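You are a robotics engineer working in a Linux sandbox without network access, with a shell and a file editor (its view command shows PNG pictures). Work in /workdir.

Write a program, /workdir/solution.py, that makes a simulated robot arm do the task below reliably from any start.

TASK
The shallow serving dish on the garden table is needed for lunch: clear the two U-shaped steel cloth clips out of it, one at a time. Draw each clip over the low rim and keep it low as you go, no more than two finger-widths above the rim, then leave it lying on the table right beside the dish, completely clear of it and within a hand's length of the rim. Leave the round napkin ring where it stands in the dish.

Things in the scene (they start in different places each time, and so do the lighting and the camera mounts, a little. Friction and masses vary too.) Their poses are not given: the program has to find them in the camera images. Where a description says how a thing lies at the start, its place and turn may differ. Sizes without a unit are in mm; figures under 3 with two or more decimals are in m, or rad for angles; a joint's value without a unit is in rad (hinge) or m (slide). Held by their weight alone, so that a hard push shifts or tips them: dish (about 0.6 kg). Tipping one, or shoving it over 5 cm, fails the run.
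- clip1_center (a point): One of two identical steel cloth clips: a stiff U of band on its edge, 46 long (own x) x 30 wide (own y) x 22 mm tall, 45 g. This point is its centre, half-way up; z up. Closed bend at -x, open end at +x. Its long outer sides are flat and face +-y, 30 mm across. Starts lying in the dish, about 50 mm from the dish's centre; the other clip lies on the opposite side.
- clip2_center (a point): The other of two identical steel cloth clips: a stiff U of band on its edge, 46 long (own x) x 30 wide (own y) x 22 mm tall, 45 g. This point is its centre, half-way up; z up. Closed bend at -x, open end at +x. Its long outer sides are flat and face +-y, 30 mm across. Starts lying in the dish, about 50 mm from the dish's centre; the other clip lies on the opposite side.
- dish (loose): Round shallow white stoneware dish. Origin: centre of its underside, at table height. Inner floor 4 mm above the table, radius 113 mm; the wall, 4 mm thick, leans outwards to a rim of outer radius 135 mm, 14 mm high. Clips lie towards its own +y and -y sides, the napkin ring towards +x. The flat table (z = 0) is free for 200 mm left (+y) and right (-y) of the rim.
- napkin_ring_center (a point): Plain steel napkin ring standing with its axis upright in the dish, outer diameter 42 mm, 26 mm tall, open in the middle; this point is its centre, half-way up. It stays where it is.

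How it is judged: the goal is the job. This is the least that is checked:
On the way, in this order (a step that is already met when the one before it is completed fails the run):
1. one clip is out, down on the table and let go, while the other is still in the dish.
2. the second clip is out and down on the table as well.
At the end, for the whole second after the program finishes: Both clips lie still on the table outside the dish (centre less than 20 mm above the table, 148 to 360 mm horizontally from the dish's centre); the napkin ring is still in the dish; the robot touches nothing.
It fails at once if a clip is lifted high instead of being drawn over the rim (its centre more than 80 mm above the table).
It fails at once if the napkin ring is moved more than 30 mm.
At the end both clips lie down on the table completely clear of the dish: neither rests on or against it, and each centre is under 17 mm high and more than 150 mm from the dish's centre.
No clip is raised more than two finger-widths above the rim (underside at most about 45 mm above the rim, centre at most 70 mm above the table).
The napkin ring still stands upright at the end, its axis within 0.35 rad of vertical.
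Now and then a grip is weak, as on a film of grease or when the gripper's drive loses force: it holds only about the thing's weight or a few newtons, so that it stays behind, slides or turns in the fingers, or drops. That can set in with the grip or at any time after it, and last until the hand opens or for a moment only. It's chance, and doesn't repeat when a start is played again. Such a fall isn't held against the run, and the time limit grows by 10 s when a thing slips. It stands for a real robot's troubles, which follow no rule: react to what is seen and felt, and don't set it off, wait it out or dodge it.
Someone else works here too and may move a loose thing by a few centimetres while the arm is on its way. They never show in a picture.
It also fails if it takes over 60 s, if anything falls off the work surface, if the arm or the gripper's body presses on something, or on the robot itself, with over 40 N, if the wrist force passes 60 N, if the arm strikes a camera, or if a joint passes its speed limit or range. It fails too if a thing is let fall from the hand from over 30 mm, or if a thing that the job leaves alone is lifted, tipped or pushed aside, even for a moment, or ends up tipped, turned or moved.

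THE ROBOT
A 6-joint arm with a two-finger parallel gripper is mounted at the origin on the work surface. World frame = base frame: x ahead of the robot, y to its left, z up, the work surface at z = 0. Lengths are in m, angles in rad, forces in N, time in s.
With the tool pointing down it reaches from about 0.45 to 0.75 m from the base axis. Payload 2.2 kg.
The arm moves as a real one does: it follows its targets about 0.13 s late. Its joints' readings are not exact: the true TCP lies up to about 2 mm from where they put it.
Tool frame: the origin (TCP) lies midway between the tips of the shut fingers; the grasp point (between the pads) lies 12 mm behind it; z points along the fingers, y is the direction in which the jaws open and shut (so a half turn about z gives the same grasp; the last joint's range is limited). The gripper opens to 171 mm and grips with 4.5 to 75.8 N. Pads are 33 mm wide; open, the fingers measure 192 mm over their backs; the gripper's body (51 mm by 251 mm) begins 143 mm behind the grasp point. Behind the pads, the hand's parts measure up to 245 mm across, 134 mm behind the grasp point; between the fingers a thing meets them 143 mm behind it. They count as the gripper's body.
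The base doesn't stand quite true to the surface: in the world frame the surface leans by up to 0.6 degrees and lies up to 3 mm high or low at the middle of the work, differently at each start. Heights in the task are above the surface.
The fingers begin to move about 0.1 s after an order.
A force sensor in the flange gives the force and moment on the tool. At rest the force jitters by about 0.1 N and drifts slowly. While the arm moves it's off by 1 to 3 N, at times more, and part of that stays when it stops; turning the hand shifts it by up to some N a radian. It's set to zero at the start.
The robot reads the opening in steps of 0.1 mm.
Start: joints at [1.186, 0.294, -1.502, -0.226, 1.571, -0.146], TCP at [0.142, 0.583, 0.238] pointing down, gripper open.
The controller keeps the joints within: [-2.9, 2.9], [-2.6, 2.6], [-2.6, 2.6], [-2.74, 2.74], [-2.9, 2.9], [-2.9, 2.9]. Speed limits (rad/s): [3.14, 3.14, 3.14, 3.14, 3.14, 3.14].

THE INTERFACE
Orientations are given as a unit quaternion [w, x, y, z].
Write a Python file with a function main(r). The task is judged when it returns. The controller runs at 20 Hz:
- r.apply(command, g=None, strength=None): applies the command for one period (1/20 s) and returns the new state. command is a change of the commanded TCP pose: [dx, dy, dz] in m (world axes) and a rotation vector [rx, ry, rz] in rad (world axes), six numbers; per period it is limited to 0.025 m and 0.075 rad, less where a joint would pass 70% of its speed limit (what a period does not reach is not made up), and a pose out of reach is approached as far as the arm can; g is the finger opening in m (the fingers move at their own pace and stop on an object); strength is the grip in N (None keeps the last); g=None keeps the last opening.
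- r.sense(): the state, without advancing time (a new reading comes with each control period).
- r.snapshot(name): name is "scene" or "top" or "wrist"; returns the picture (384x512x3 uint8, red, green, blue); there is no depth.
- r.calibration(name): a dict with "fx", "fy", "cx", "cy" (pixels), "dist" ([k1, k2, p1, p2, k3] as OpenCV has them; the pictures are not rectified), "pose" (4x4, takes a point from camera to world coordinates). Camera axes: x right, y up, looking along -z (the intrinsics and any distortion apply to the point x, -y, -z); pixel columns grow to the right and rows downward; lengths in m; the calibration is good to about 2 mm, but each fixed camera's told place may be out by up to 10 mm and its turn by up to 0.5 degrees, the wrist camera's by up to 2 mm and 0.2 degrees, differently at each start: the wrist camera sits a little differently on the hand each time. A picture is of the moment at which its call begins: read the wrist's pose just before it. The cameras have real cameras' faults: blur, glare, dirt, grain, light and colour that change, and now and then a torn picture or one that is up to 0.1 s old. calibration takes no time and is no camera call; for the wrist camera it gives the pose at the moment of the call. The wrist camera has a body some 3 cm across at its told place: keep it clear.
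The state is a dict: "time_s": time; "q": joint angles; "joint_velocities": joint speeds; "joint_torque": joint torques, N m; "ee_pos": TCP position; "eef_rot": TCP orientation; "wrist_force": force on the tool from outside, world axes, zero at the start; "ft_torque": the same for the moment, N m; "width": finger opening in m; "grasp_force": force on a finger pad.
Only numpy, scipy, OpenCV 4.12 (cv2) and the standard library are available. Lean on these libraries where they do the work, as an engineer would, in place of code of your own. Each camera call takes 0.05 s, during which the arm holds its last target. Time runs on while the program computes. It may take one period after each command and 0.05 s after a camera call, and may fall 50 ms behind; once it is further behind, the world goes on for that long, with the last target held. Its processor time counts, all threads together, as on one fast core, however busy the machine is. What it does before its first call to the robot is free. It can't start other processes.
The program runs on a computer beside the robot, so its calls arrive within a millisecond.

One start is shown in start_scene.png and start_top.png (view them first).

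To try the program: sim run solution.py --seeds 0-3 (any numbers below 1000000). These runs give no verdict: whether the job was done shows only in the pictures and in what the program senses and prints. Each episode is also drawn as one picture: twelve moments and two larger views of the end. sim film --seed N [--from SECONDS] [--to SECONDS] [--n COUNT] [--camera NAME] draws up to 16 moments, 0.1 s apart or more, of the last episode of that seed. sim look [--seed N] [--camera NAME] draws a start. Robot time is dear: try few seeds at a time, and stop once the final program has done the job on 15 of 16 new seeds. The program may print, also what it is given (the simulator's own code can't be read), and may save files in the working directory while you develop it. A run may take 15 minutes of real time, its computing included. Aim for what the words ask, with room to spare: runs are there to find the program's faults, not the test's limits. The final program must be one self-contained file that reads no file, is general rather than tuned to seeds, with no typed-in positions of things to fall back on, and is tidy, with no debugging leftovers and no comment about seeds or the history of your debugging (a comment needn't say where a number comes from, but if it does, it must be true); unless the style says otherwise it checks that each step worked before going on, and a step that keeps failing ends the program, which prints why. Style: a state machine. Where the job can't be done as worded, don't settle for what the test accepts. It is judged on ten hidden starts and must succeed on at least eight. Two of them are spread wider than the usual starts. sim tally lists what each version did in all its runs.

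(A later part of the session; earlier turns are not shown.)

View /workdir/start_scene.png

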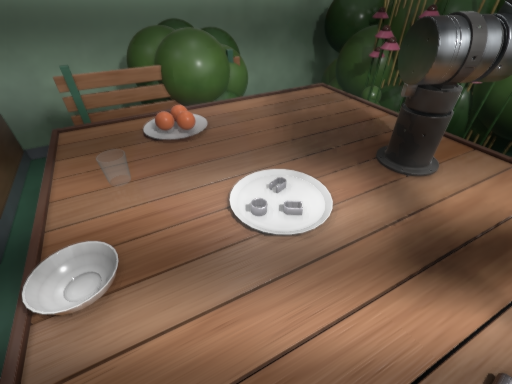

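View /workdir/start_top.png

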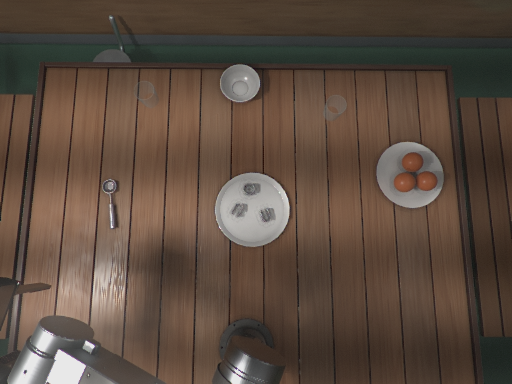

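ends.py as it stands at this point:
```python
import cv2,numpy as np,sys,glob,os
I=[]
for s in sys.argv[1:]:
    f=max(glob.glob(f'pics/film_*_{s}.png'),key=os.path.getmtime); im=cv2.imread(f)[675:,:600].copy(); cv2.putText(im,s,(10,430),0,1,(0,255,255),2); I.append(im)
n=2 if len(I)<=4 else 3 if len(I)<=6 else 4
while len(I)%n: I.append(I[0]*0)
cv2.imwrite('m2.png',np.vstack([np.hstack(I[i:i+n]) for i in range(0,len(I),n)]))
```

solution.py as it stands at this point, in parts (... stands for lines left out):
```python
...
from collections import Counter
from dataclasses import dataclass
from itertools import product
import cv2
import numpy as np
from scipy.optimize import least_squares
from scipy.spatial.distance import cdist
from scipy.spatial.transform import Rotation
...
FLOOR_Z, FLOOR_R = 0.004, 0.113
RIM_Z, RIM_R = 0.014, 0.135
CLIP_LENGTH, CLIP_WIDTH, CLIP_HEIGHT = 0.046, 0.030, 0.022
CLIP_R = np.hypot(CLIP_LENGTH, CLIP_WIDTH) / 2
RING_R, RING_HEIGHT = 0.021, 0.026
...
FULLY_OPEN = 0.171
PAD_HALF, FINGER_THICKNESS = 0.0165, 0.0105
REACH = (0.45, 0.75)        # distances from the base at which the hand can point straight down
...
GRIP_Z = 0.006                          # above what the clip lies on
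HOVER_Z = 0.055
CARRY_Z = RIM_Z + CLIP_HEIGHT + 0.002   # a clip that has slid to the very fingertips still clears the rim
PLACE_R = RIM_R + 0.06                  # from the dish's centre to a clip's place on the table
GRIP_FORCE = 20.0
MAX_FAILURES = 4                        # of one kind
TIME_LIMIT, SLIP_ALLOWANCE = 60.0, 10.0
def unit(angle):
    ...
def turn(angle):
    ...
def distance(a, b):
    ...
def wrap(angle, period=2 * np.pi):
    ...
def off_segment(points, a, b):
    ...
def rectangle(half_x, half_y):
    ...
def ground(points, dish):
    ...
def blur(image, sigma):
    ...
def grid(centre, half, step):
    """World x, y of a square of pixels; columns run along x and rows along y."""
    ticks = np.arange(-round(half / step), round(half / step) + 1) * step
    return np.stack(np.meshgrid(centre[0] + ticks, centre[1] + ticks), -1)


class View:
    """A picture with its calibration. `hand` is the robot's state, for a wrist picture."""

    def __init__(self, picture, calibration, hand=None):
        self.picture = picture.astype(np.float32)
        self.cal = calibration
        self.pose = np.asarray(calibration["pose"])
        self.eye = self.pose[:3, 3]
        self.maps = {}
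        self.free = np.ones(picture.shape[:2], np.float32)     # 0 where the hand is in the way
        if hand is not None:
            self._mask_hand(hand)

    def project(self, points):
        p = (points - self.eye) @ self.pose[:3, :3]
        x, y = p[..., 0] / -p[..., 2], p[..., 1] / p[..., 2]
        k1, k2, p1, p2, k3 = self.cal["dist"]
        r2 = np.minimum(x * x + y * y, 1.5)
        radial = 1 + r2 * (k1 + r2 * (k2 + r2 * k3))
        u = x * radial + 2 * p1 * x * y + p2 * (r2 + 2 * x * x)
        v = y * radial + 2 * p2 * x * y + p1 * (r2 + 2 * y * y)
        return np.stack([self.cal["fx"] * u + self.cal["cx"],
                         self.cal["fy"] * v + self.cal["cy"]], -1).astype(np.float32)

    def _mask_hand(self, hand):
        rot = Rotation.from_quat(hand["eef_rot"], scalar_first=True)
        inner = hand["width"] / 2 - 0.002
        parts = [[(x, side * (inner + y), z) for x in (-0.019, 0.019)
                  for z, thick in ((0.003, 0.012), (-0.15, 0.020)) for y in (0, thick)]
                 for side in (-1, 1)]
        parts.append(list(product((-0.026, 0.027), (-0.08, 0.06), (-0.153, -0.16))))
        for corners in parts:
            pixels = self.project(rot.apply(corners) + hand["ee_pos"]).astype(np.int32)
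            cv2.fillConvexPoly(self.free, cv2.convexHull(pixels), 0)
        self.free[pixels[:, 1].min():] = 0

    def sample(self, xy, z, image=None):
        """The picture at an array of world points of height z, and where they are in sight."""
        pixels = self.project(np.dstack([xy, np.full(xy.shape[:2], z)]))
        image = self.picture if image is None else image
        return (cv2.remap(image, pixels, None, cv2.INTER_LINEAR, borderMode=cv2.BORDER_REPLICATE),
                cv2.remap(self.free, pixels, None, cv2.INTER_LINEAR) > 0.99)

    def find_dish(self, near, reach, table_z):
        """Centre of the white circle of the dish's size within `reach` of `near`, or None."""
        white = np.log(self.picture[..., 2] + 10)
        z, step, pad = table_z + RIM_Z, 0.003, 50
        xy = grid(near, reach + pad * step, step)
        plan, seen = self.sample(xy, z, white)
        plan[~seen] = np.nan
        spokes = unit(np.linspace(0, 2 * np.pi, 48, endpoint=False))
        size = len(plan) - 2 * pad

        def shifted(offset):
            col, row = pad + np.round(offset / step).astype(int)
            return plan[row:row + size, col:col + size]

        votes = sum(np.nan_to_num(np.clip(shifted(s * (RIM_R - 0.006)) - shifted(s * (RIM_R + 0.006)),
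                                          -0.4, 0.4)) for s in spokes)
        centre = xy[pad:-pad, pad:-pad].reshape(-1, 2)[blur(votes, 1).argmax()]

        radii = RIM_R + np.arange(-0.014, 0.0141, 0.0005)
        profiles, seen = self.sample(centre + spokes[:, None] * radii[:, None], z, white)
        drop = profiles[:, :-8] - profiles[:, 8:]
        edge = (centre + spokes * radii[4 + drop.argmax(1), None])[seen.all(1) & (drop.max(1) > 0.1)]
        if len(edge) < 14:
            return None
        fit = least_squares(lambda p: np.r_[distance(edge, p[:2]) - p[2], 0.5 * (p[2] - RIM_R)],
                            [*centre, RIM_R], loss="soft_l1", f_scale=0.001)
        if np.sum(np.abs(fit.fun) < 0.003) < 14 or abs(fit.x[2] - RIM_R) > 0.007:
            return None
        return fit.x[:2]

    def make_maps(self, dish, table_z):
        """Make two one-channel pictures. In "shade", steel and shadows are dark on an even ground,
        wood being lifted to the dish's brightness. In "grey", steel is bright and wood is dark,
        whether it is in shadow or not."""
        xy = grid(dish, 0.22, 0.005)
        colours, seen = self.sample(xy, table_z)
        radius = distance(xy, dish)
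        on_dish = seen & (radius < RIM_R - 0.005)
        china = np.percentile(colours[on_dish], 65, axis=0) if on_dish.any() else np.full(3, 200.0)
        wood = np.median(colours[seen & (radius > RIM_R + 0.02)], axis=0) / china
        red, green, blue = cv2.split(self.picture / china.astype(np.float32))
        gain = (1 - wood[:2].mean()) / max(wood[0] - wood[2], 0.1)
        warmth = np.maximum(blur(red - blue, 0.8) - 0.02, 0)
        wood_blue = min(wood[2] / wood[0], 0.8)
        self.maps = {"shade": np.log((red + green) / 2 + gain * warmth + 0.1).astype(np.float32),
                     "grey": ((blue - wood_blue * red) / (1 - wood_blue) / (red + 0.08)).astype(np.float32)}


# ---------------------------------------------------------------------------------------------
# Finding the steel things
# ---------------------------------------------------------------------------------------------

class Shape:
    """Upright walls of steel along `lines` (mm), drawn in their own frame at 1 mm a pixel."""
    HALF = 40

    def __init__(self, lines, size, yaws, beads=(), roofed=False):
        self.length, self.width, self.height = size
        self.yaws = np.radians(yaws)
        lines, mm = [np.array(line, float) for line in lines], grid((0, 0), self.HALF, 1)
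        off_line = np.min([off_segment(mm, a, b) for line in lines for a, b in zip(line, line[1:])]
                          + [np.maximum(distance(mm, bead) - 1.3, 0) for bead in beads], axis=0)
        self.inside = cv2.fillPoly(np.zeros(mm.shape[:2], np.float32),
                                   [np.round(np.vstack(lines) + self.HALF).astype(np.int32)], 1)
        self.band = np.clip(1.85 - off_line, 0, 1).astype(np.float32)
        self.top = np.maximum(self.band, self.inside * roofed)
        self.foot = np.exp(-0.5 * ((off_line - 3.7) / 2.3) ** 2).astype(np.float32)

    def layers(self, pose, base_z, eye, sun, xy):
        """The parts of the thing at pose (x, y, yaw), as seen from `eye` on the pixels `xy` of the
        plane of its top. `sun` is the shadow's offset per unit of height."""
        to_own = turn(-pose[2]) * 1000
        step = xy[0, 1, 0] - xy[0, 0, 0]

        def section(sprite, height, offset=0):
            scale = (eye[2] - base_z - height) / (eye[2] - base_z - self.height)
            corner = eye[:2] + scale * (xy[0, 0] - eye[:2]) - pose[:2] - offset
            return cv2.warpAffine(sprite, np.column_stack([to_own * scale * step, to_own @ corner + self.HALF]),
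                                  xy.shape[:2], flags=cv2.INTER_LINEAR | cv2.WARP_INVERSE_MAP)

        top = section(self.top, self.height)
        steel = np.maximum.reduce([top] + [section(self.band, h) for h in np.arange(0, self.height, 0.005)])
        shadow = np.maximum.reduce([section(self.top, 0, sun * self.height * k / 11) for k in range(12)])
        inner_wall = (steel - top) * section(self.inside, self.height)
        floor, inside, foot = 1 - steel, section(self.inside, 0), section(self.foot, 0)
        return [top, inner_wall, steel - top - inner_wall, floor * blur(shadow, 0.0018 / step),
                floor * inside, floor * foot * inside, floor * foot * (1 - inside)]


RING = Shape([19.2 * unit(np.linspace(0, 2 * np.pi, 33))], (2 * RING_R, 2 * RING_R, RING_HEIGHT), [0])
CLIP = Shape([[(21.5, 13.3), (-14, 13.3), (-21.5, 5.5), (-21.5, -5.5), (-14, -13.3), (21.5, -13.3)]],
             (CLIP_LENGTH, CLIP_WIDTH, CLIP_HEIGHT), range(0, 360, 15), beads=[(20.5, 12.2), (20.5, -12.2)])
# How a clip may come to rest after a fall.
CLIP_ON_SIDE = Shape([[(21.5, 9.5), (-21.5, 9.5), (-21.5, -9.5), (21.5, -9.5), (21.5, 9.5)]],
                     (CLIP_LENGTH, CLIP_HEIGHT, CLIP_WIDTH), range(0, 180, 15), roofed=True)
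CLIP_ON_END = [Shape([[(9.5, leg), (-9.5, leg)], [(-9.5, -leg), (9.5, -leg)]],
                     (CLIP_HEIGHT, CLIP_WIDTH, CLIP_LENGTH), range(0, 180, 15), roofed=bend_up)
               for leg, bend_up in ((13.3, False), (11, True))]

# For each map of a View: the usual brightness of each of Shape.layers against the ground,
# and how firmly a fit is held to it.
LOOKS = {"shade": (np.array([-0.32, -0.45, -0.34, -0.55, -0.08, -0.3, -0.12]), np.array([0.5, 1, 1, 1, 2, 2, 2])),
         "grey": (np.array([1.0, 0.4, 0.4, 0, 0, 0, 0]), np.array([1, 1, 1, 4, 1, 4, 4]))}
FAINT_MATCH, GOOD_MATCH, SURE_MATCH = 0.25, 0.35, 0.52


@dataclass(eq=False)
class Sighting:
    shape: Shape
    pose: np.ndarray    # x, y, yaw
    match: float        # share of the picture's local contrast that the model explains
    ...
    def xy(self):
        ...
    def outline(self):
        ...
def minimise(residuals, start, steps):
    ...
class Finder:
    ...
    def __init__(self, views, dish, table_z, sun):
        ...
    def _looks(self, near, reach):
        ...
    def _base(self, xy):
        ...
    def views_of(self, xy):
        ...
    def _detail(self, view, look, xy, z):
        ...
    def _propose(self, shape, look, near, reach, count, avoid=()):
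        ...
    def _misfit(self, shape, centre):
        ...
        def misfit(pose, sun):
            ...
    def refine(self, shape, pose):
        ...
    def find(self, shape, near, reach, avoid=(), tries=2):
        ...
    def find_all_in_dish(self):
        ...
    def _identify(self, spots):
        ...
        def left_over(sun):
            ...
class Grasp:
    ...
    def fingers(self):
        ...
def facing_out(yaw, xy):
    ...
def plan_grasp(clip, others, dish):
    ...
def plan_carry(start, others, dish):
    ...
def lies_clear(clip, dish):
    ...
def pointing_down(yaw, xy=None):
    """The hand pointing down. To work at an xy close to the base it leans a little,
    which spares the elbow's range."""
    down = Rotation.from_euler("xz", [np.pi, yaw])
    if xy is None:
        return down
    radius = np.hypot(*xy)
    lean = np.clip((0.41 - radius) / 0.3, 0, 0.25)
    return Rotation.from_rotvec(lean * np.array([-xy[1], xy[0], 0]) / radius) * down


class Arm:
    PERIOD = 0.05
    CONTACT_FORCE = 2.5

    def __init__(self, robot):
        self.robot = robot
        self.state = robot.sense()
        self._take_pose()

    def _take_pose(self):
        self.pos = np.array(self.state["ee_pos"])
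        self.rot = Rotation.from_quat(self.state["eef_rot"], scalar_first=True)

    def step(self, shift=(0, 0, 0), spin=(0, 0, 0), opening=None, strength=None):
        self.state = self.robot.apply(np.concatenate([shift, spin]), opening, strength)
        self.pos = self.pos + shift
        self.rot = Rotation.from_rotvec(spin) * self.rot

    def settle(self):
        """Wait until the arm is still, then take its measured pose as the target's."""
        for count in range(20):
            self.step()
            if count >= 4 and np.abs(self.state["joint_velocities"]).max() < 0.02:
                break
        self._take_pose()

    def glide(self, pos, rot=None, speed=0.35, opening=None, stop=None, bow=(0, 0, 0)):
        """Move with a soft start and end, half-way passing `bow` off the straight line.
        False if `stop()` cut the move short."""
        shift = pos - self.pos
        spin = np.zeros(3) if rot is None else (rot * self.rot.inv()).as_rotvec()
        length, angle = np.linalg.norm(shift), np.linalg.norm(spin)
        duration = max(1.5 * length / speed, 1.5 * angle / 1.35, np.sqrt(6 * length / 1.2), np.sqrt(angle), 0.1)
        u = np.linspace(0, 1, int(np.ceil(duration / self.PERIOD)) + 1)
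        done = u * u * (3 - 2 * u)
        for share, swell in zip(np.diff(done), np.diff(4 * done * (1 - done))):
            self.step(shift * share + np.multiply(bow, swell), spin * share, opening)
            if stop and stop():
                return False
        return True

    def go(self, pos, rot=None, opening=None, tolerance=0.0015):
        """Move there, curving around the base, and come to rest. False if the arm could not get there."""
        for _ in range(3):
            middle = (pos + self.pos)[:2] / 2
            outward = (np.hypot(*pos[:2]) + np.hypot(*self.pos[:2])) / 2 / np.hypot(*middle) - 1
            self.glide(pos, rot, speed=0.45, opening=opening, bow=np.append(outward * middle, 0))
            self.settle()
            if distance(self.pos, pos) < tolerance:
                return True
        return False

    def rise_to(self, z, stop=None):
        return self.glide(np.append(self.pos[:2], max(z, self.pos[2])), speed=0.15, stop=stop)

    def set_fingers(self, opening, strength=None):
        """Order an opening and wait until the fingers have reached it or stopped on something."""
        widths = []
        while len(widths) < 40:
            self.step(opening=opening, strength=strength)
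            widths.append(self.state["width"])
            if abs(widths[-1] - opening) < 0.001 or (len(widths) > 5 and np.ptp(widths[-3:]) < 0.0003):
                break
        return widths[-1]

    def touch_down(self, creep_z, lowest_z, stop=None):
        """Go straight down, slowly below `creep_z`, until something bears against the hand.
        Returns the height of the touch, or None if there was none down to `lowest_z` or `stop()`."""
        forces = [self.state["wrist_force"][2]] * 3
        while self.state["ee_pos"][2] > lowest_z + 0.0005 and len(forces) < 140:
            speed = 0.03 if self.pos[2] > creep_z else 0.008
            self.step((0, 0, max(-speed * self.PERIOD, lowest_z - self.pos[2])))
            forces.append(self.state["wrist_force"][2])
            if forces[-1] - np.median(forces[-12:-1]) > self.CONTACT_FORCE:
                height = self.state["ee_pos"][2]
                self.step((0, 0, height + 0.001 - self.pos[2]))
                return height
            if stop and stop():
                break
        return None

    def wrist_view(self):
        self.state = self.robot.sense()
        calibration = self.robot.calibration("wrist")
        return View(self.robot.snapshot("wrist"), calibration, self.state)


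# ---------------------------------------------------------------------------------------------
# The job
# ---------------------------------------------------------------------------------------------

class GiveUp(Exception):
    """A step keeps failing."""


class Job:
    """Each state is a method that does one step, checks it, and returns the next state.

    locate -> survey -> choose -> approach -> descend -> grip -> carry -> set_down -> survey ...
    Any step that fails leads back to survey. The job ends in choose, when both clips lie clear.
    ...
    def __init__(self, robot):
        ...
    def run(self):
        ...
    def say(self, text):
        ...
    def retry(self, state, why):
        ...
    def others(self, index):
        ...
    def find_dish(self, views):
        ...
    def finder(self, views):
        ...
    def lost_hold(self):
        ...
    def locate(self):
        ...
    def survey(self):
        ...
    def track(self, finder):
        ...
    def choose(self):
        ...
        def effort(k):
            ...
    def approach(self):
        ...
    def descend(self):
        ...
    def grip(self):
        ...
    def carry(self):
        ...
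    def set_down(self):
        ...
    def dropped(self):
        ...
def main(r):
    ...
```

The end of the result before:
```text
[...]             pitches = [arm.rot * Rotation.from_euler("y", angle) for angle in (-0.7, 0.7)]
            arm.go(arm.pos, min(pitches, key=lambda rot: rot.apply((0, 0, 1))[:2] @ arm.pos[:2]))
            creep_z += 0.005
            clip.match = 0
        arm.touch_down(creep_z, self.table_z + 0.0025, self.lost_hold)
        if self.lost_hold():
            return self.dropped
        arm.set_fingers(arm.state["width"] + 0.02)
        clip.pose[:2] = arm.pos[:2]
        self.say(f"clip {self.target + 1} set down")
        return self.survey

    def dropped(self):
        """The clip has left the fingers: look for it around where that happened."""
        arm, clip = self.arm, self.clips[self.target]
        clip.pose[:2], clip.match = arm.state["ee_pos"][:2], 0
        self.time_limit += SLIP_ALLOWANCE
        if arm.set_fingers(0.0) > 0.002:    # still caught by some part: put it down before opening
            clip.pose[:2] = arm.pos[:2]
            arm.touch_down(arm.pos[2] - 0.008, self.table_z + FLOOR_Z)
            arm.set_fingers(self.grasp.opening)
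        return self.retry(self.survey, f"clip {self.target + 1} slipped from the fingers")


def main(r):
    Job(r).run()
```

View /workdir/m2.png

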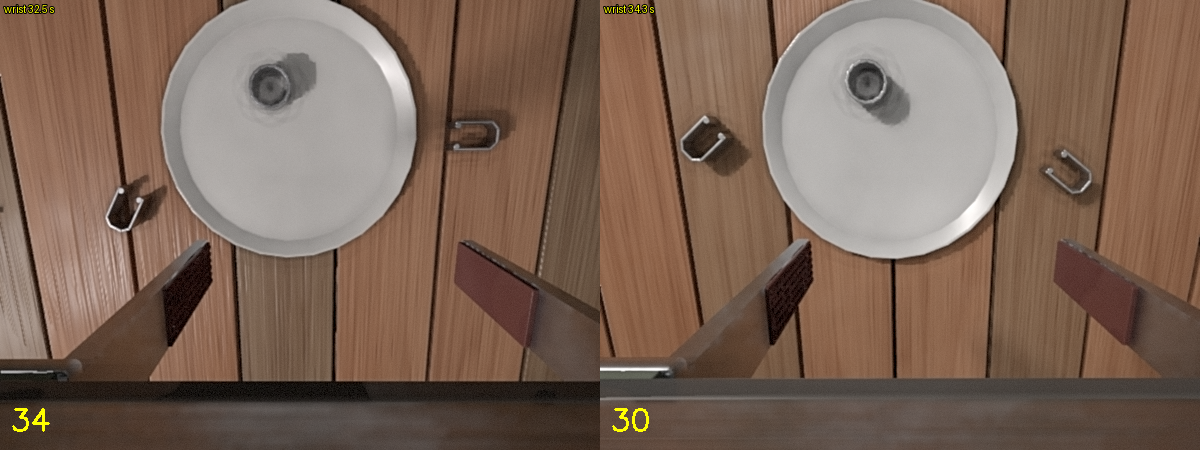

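```bash
cd /workdir; python3 - <<'E'
s=open('solution.py').read()
def rep(a,b):
    global s
    assert s.count(a)==1,a
    s=s.replace(a,b)
i=s.index('    def touch_down(');j=s.index('    def wrist_view')
s=s[:i]+'''    def touch_down(self, creep_z, lowest_z, stop=None):
        """Go straight down, slowly below `creep_z`, until something bears against the hand.
        Returns the height of the touch, or None if there was none down to `lowest_z` or `stop()`.
        A touch above `creep_z` may be the sensor's noise, and counts only if it comes again."""
        forces = [self.state["wrist_force"][2]] * 3
        while self.state["ee_pos"][2] > lowest_z + 0.0005 and len(forces) < 160:
            speed = 0.03 if self.pos[2] > creep_z else 0.008
            self.step((0, 0, max(-speed * self.PERIOD, lowest_z - self.pos[2])))
            forces.append(self.state["wrist_force"][2])
            if forces[-1] - np.median(forces[-12:-1]) > self.CONTACT_FORCE:
                height = self.state["ee_pos"][2]
                self.step((0, 0, height + 0.001 - self.pos[2]))
                if height < creep_z + 0.002:
                    return height
                self.settle()
                creep_z, forces = self.pos[2], [self.state["wrist_force"][2]] * 3
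                again = self.touch_down(creep_z, max(height - 0.003, lowest_z), stop)
                if again is not None:
                    return again
                creep_z = height - 0.006
            if stop and stop():
                break
        return None

'''+s[j:]
rep('''                creep_z, forces = self.pos[2], [self.state["wrist_force"][2]] * 3
                again = self.touch_down(creep_z, max(height - 0.003, lowest_z), stop)
                if again is not None:
                    return again
                creep_z = height - 0.006
''','''                again = self.touch_down(np.inf, max(height - 0.003, lowest_z), stop)
                if again is not None:
                    return again
''')
rep('''        parts.append(list(product((-0.026, 0.027), (-0.08, 0.06), (-0.153, -0.16))))
        for corners in parts:
            pixels = self.project(rot.apply(corners) + hand["ee_pos"]).astype(np.int32)
            cv2.fillConvexPoly(self.free, cv2.convexHull(pixels), 0)
        self.free[pixels[:, 1].min():] = 0
''','''        body = list(product((-0.026, 0.027), (-0.08, 0.06), (-0.153, -0.16)))

        def pixels(corners):
            return self.project(rot.apply(corners) + hand["ee_pos"]).astype(np.int32)

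        for finger in fingers:
            cv2.fillConvexPoly(self.free, cv2.convexHull(pixels(finger)), 0)
        self.free[pixels(body)[:, 1].min():] = 0
''')
rep('''        parts = [[(x, side * (inner + y), z) for x in (-0.019, 0.019)
                  for z, thick in ((0.003, 0.012), (-0.15, 0.020)) for y in (0, thick)]
                 for side in (-1, 1)]''','''        fingers = [[(x, side * (inner + y), z) for x in (-0.019, 0.019)
                    for z, thick in ((0.003, 0.012), (-0.15, 0.020)) for y in (0, thick)]
                   for side in (-1, 1)]''')
rep("local contrast that the model explains","local contrast that the model explains; 0 if only guessed")
rep("Any step that fails leads back to survey. The job","A step that fails is tried again, mostly by way of a new survey.\n    The job")
open('solution.py','w').write(s)
E
sim run solution.py --seeds 100-107; python3 ends.py 100 101 102 103 104 105 106 107
```

View /workdir/m2.png

```text
seed 100: ran (29.4 s, 0.9 s of it while the program computed)
  peaks (forces smoothed over 0.04 s; joint_speed as a share of its limit): {'wrist_N': 7.63, 'joint_speed': 0.42}
  printed:
     13.0 s  clip 2 set down
     24.6 s  clip 1 set down
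     28.1 s  done: the clips lie 34 and 33 mm clear of the rim
seed 101: ran (27.95 s, 1.0 s of it while the program computed)
  peaks (forces smoothed over 0.04 s; joint_speed as a share of its limit): {'wrist_N': 6.6, 'joint_speed': 0.34}
  printed:
     13.8 s  clip 2 set down
     24.1 s  clip 1 set down
     26.6 s  done: the clips lie 34 and 36 mm clear of the rim
seed 102: ran (29.52 s, 1.02 s of it while the program computed)
  peaks (forces smoothed over 0.04 s; joint_speed as a share of its limit): {'wrist_N': 8.51, 'joint_speed': 0.42}
  printed:
     13.6 s  clip 2 set down
     24.9 s  clip 1 set down
     28.1 s  done: the clips lie 34 and 35 mm clear of the rim
seed 103: ran (28.92 s, 1.02 s of it while the program computed)
  peaks (forces smoothed over 0.04 s; joint_speed as a share of its limit): {'wrist_N': 6.89, 'joint_speed': 0.35}
  printed:
     13.5 s  clip 1 set down
     24.5 s  clip 2 set down
     27.6 s  done: the clips lie 37 and 36 mm clear of the rim
seed 104: ran (39.19 s, 1.54 s of it while the program computed)
  peaks (forces smoothed over 0.04 s; joint_speed as a share of its limit): {'wrist_N': 5.98, 'joint_speed': 0.47}
  printed:
     13.8 s  clip 2 set down
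     22.3 s  clip 1 slipped from the fingers
     34.3 s  clip 1 set down
     37.7 s  done: the clips lie 33 and 35 mm clear of the rim
seed 105: ran (29.17 s, 0.82 s of it while the program computed)
  peaks (forces smoothed over 0.04 s; joint_speed as a share of its limit): {'wrist_N': 5.23, 'joint_speed': 0.42}
  printed:
     12.8 s  clip 1 set down
     24.3 s  clip 2 set down
     27.8 s  done: the clips lie 34 and 31 mm clear of the rim
seed 106: ran (30.02 s, 0.88 s of it while the program computed)
  peaks (forces smoothed over 0.04 s; joint_speed as a share of its limit): {'wrist_N': 7.58, 'joint_speed': 0.47}
  printed:
     13.6 s  clip 1 set down
     25.3 s  clip 2 set down
     28.7 s  done: the clips lie 33 and 32 mm clear of the rim
seed 107: ran (28.58 s, 1.03 s of it while the program computed)
  peaks (forces smoothed over 0.04 s; joint_speed as a share of its limit): {'wrist_N': 7.83, 'joint_speed': 0.41}
  printed:
     13.8 s  clip 1 set down
     24.7 s  clip 2 set down
     27.2 s  done: the clips lie 32 and 42 mm clear of the rim
seed 100 drawn, picture: /workdir/pics/film_46_100.png
seed 101 drawn, picture: /workdir/pics/film_46_101.png
seed 102 drawn, picture: /workdir/pics/film_46_102.png
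seed 103 drawn, picture: /workdir/pics/film_46_103.png
seed 104 drawn, picture: /workdir/pics/film_46_104.png
seed 105 drawn, picture: /workdir/pics/film_46_105.png
seed 106 drawn, picture: /workdir/pics/film_46_106.png
seed 107 drawn, picture: /workdir/pics/film_46_107.png
8 run
```

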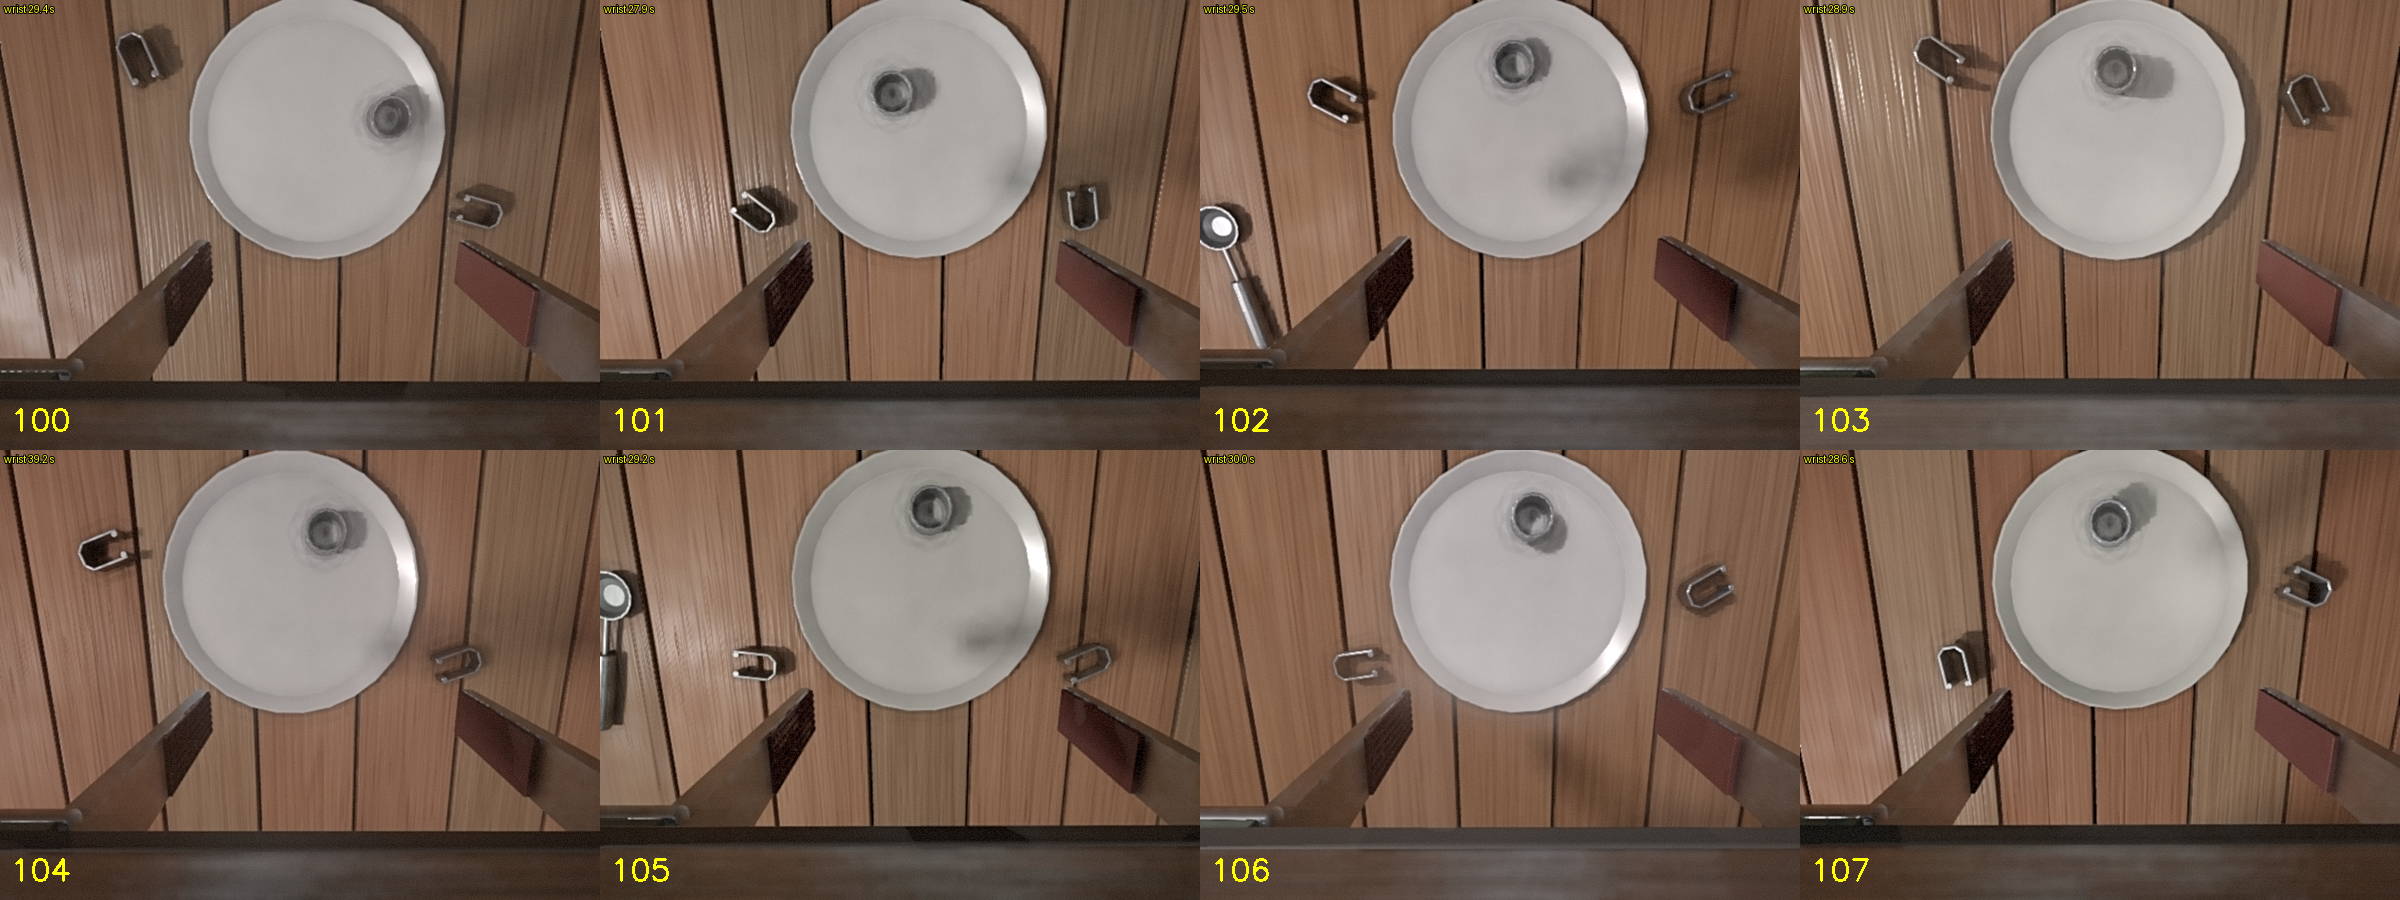

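```bash
cd /workdir; sim run solution.py --seeds 108-115 | grep -v drawn; python3 ends.py 108 109 110 111 112 113 114 115; sim tally
```

View /workdir/m2.png

```text
seed 108: ran (29.83 s, 2.13 s of it while the program computed)
  peaks (forces smoothed over 0.04 s; joint_speed as a share of its limit): {'wrist_N': 6.88, 'joint_speed': 0.39}
  printed:
     13.6 s  clip 1 set down
     24.7 s  clip 2 set down
     28.5 s  done: the clips lie 41 and 34 mm clear of the rim
seed 109: ran (34.53 s, 2.17 s of it while the program computed)
  peaks (forces smoothed over 0.04 s; joint_speed as a share of its limit): {'wrist_N': 7.43, 'joint_speed': 0.31}
  printed:
      9.4 s  clip 2 slipped from the fingers
     20.0 s  clip 2 set down
     30.1 s  clip 1 set down
     32.8 s  done: the clips lie 40 and 34 mm clear of the rim
seed 110: ran (31.12 s, 0.82 s of it while the program computed)
  peaks (forces smoothed over 0.04 s; joint_speed as a share of its limit): {'wrist_N': 6.85, 'joint_speed': 0.49}
  printed:
     13.5 s  clip 2 set down
     25.7 s  clip 1 set down
     29.7 s  done: the clips lie 34 and 35 mm clear of the rim
seed 111: ran (36.81 s, 1.51 s of it while the program computed)
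  peaks (forces smoothed over 0.04 s; joint_speed as a share of its limit): {'wrist_N': 8.15, 'joint_speed': 0.4}
  printed:
     13.1 s  clip 2 set down
     20.7 s  clip 1 slipped from the fingers
     32.1 s  clip 1 set down
     35.4 s  done: the clips lie 34 and 30 mm clear of the rim
seed 112: ran (38.28 s, 2.38 s of it while the program computed)
  peaks (forces smoothed over 0.04 s; joint_speed as a share of its limit): {'wrist_N': 9.06, 'joint_speed': 0.49}
  printed:
     10.8 s  clip 2 slipped from the fingers
     22.0 s  clip 2 set down
     33.5 s  clip 1 set down
     36.8 s  done: the clips lie 33 and 32 mm clear of the rim
seed 113: ran (28.28 s, 1.58 s of it while the program computed)
  peaks (forces smoothed over 0.04 s; joint_speed as a share of its limit): {'wrist_N': 9.09, 'joint_speed': 0.36}
  printed:
     13.5 s  clip 2 set down
     24.2 s  clip 1 set down
     26.9 s  done: the clips lie 36 and 34 mm clear of the rim
seed 114: ran (29.34 s, 1.24 s of it while the program computed)
  peaks (forces smoothed over 0.04 s; joint_speed as a share of its limit): {'wrist_N': 6.21, 'joint_speed': 0.38}
  printed:
     13.5 s  clip 1 set down
     24.8 s  clip 2 set down
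     27.9 s  done: the clips lie 39 and 34 mm clear of the rim
seed 115: ran (36.4 s, 1.2 s of it while the program computed)
  peaks (forces smoothed over 0.04 s; joint_speed as a share of its limit): {'wrist_N': 6.11, 'joint_speed': 0.46}
  printed:
     14.5 s  clip 2 set down
     32.2 s  clip 1 set down
     35.0 s  done: the clips lie 35 and 28 mm clear of the rim
8 run
versions 1-1: 1 runs
version 2, probe.py: 6 runs, on seeds 1-6; peak wrist force 2 N, highest fall 0 mm, largest shift of a thing to be left alone 0 mm
version 3, dev.py: 2 runs, on seeds 1,7; peak wrist force 12 N, highest fall 0 mm, largest shift of a thing to be left alone 2 mm
version 4, dev.py: 4 runs, on seeds 8-11; peak wrist force 11 N, highest fall 11 mm, largest shift of a thing to be left alone 0 mm
version 5, dev.py: 4 runs, on seeds 8-11; peak wrist force 12 N, highest fall 11 mm, largest shift of a thing to be left alone 1 mm
version 6, dev.py: 2 runs, on seeds 10-11; peak wrist force 11 N, highest fall 0 mm, largest shift of a thing to be left alone 0 mm
version 7, dev.py: 2 runs, on seeds 10-11; peak wrist force 9 N, highest fall 3 mm, largest shift of a thing to be left alone 0 mm
version 8, dev.py: 1 runs, on seeds 8; peak wrist force 11 N, highest fall 9 mm, largest shift of a thing to be left alone 1 mm
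version 9, dev.py: 8 runs, on seeds 20-27; peak wrist force 31 N, highest fall 0 mm, largest shift of a thing to be left alone 1 mm
version 10, dev.py: 6 runs, on seeds 24,30-34; peak wrist force 10 N, highest fall 0 mm, largest shift of a thing to be left alone 1 mm
version 11, dev.py: 1 runs, on seeds 34; peak wrist force 7 N, highest fall 0 mm, largest shift of a thing to be left alone 0 mm
version 12, dev.py: 1 runs, on seeds 30; peak wrist force 12 N, highest fall 0 mm, largest shift of a thing to be left alone 0 mm
version 13, solution.py as it stands: 16 runs, on seeds 100-115; peak wrist force 9 N, highest fall 0 mm, largest shift of a thing to be left alone 1 mm
```

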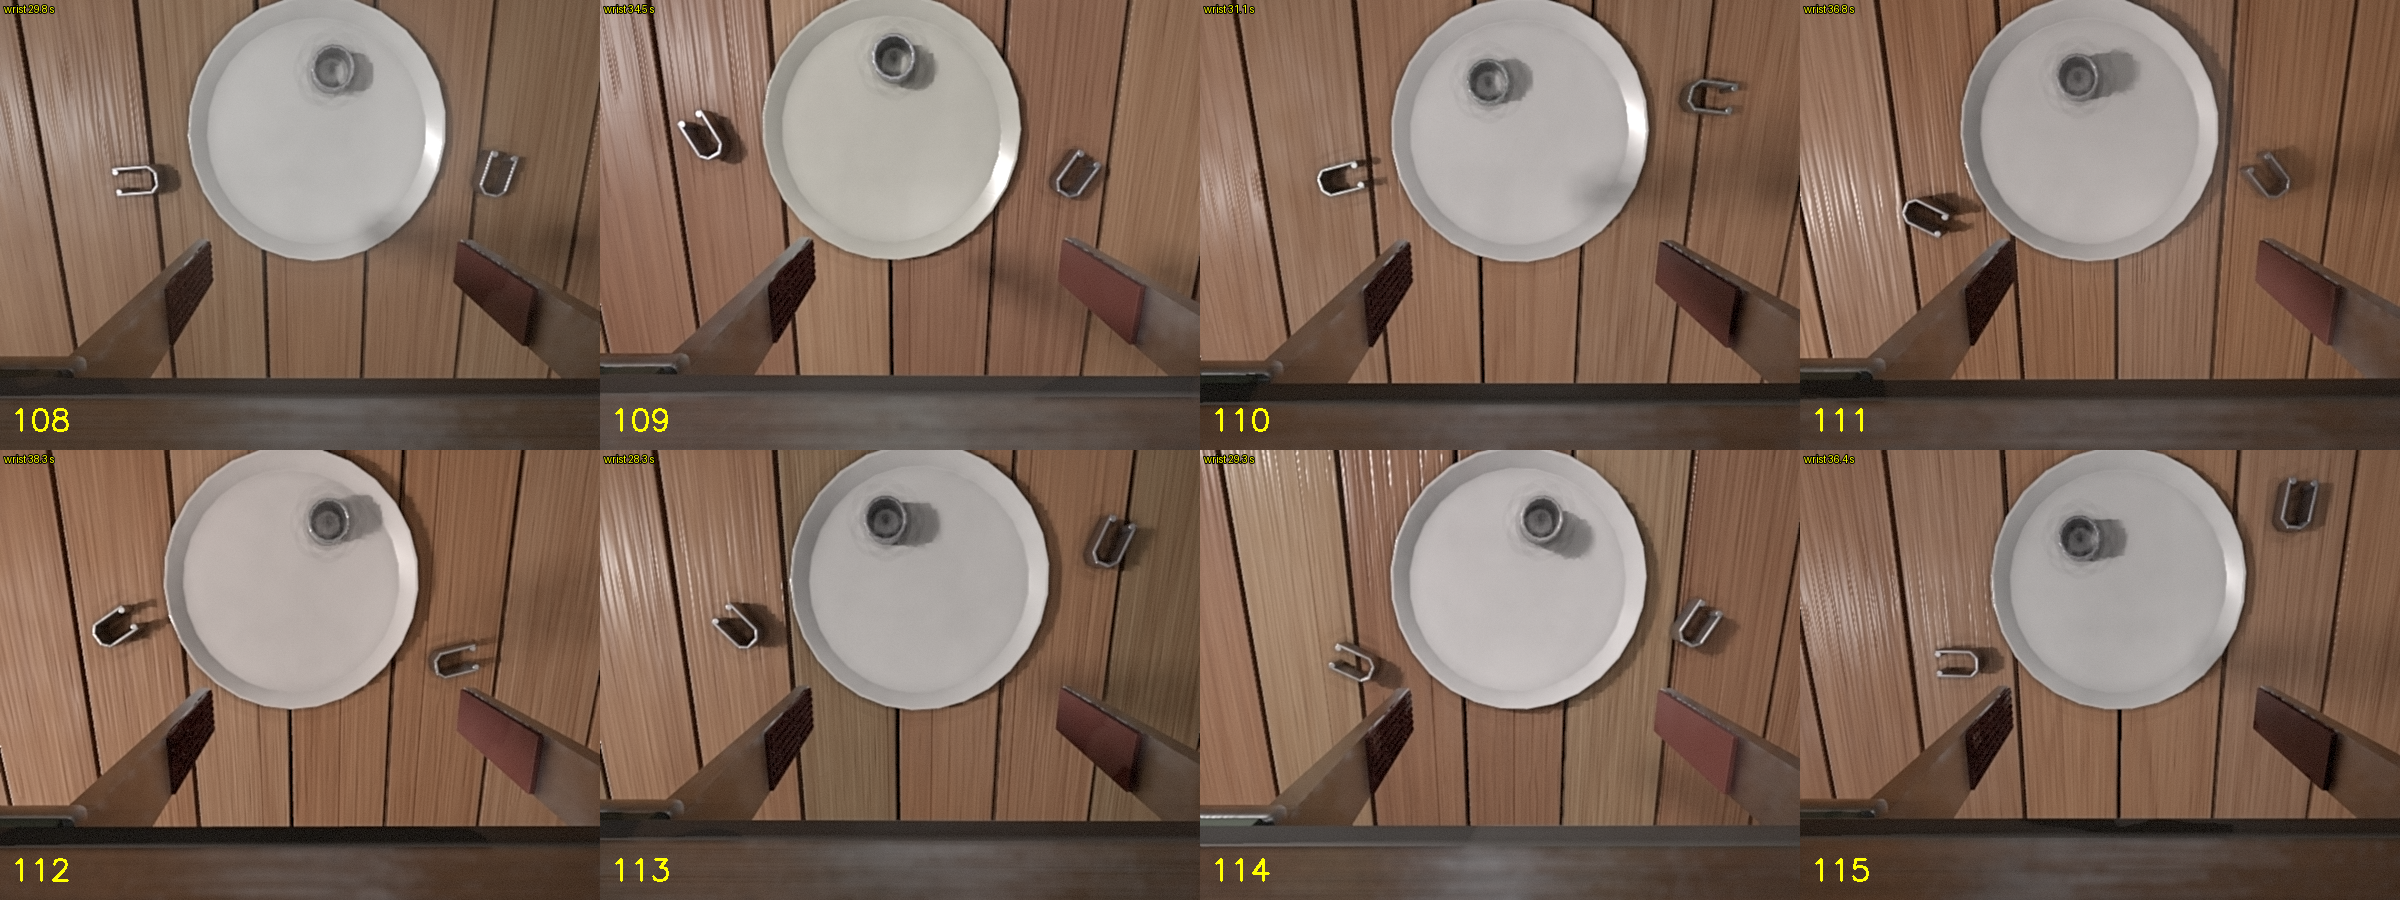

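```bash
cd /workdir; sim film --seed 115 --from 17 --to 33 --n 16 --camera wrist; cp "$(ls -t pics/*.png | head -1)" m.png
```

View /workdir/m.png

```text
picture: /workdir/pics/part_0_115.png
```

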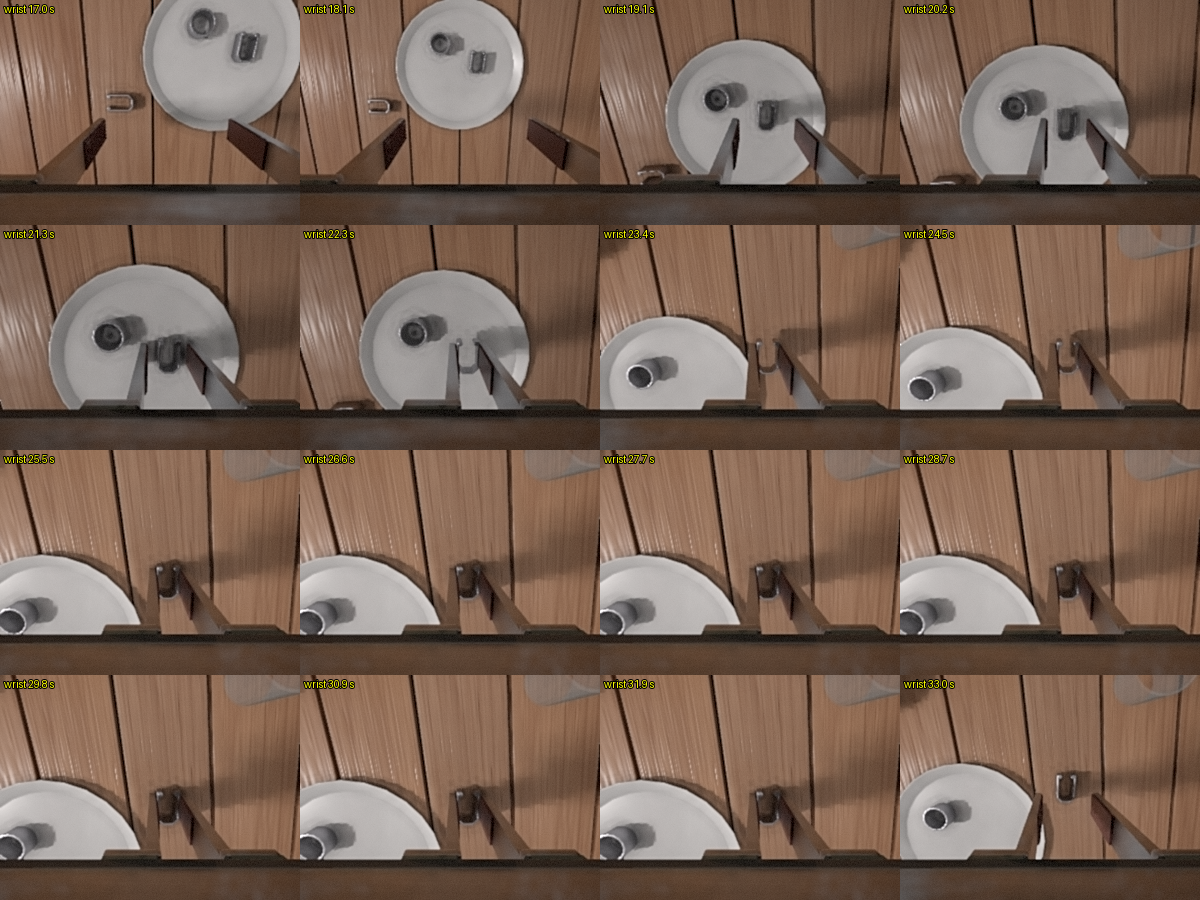

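```bash
cd /workdir; rm -rf data old __pycache__ D.pkl m.png m2.png p_*.png t[0-9]*.py v.py v2.py k.py probe.py dev.py tail.py hook*.py show.py ends.py; ls; grep -n -i -E "seed|open\(|pickle|debug" solution.py; sim tally | tail -1
```

```text
pics
solution.py
start_scene.png
start_top.png
version 13, solution.py as it stands: 16 runs, on seeds 100-115; peak wrist force 9 N, highest fall 0 mm, largest shift of a thing to be left alone 1 mm
```

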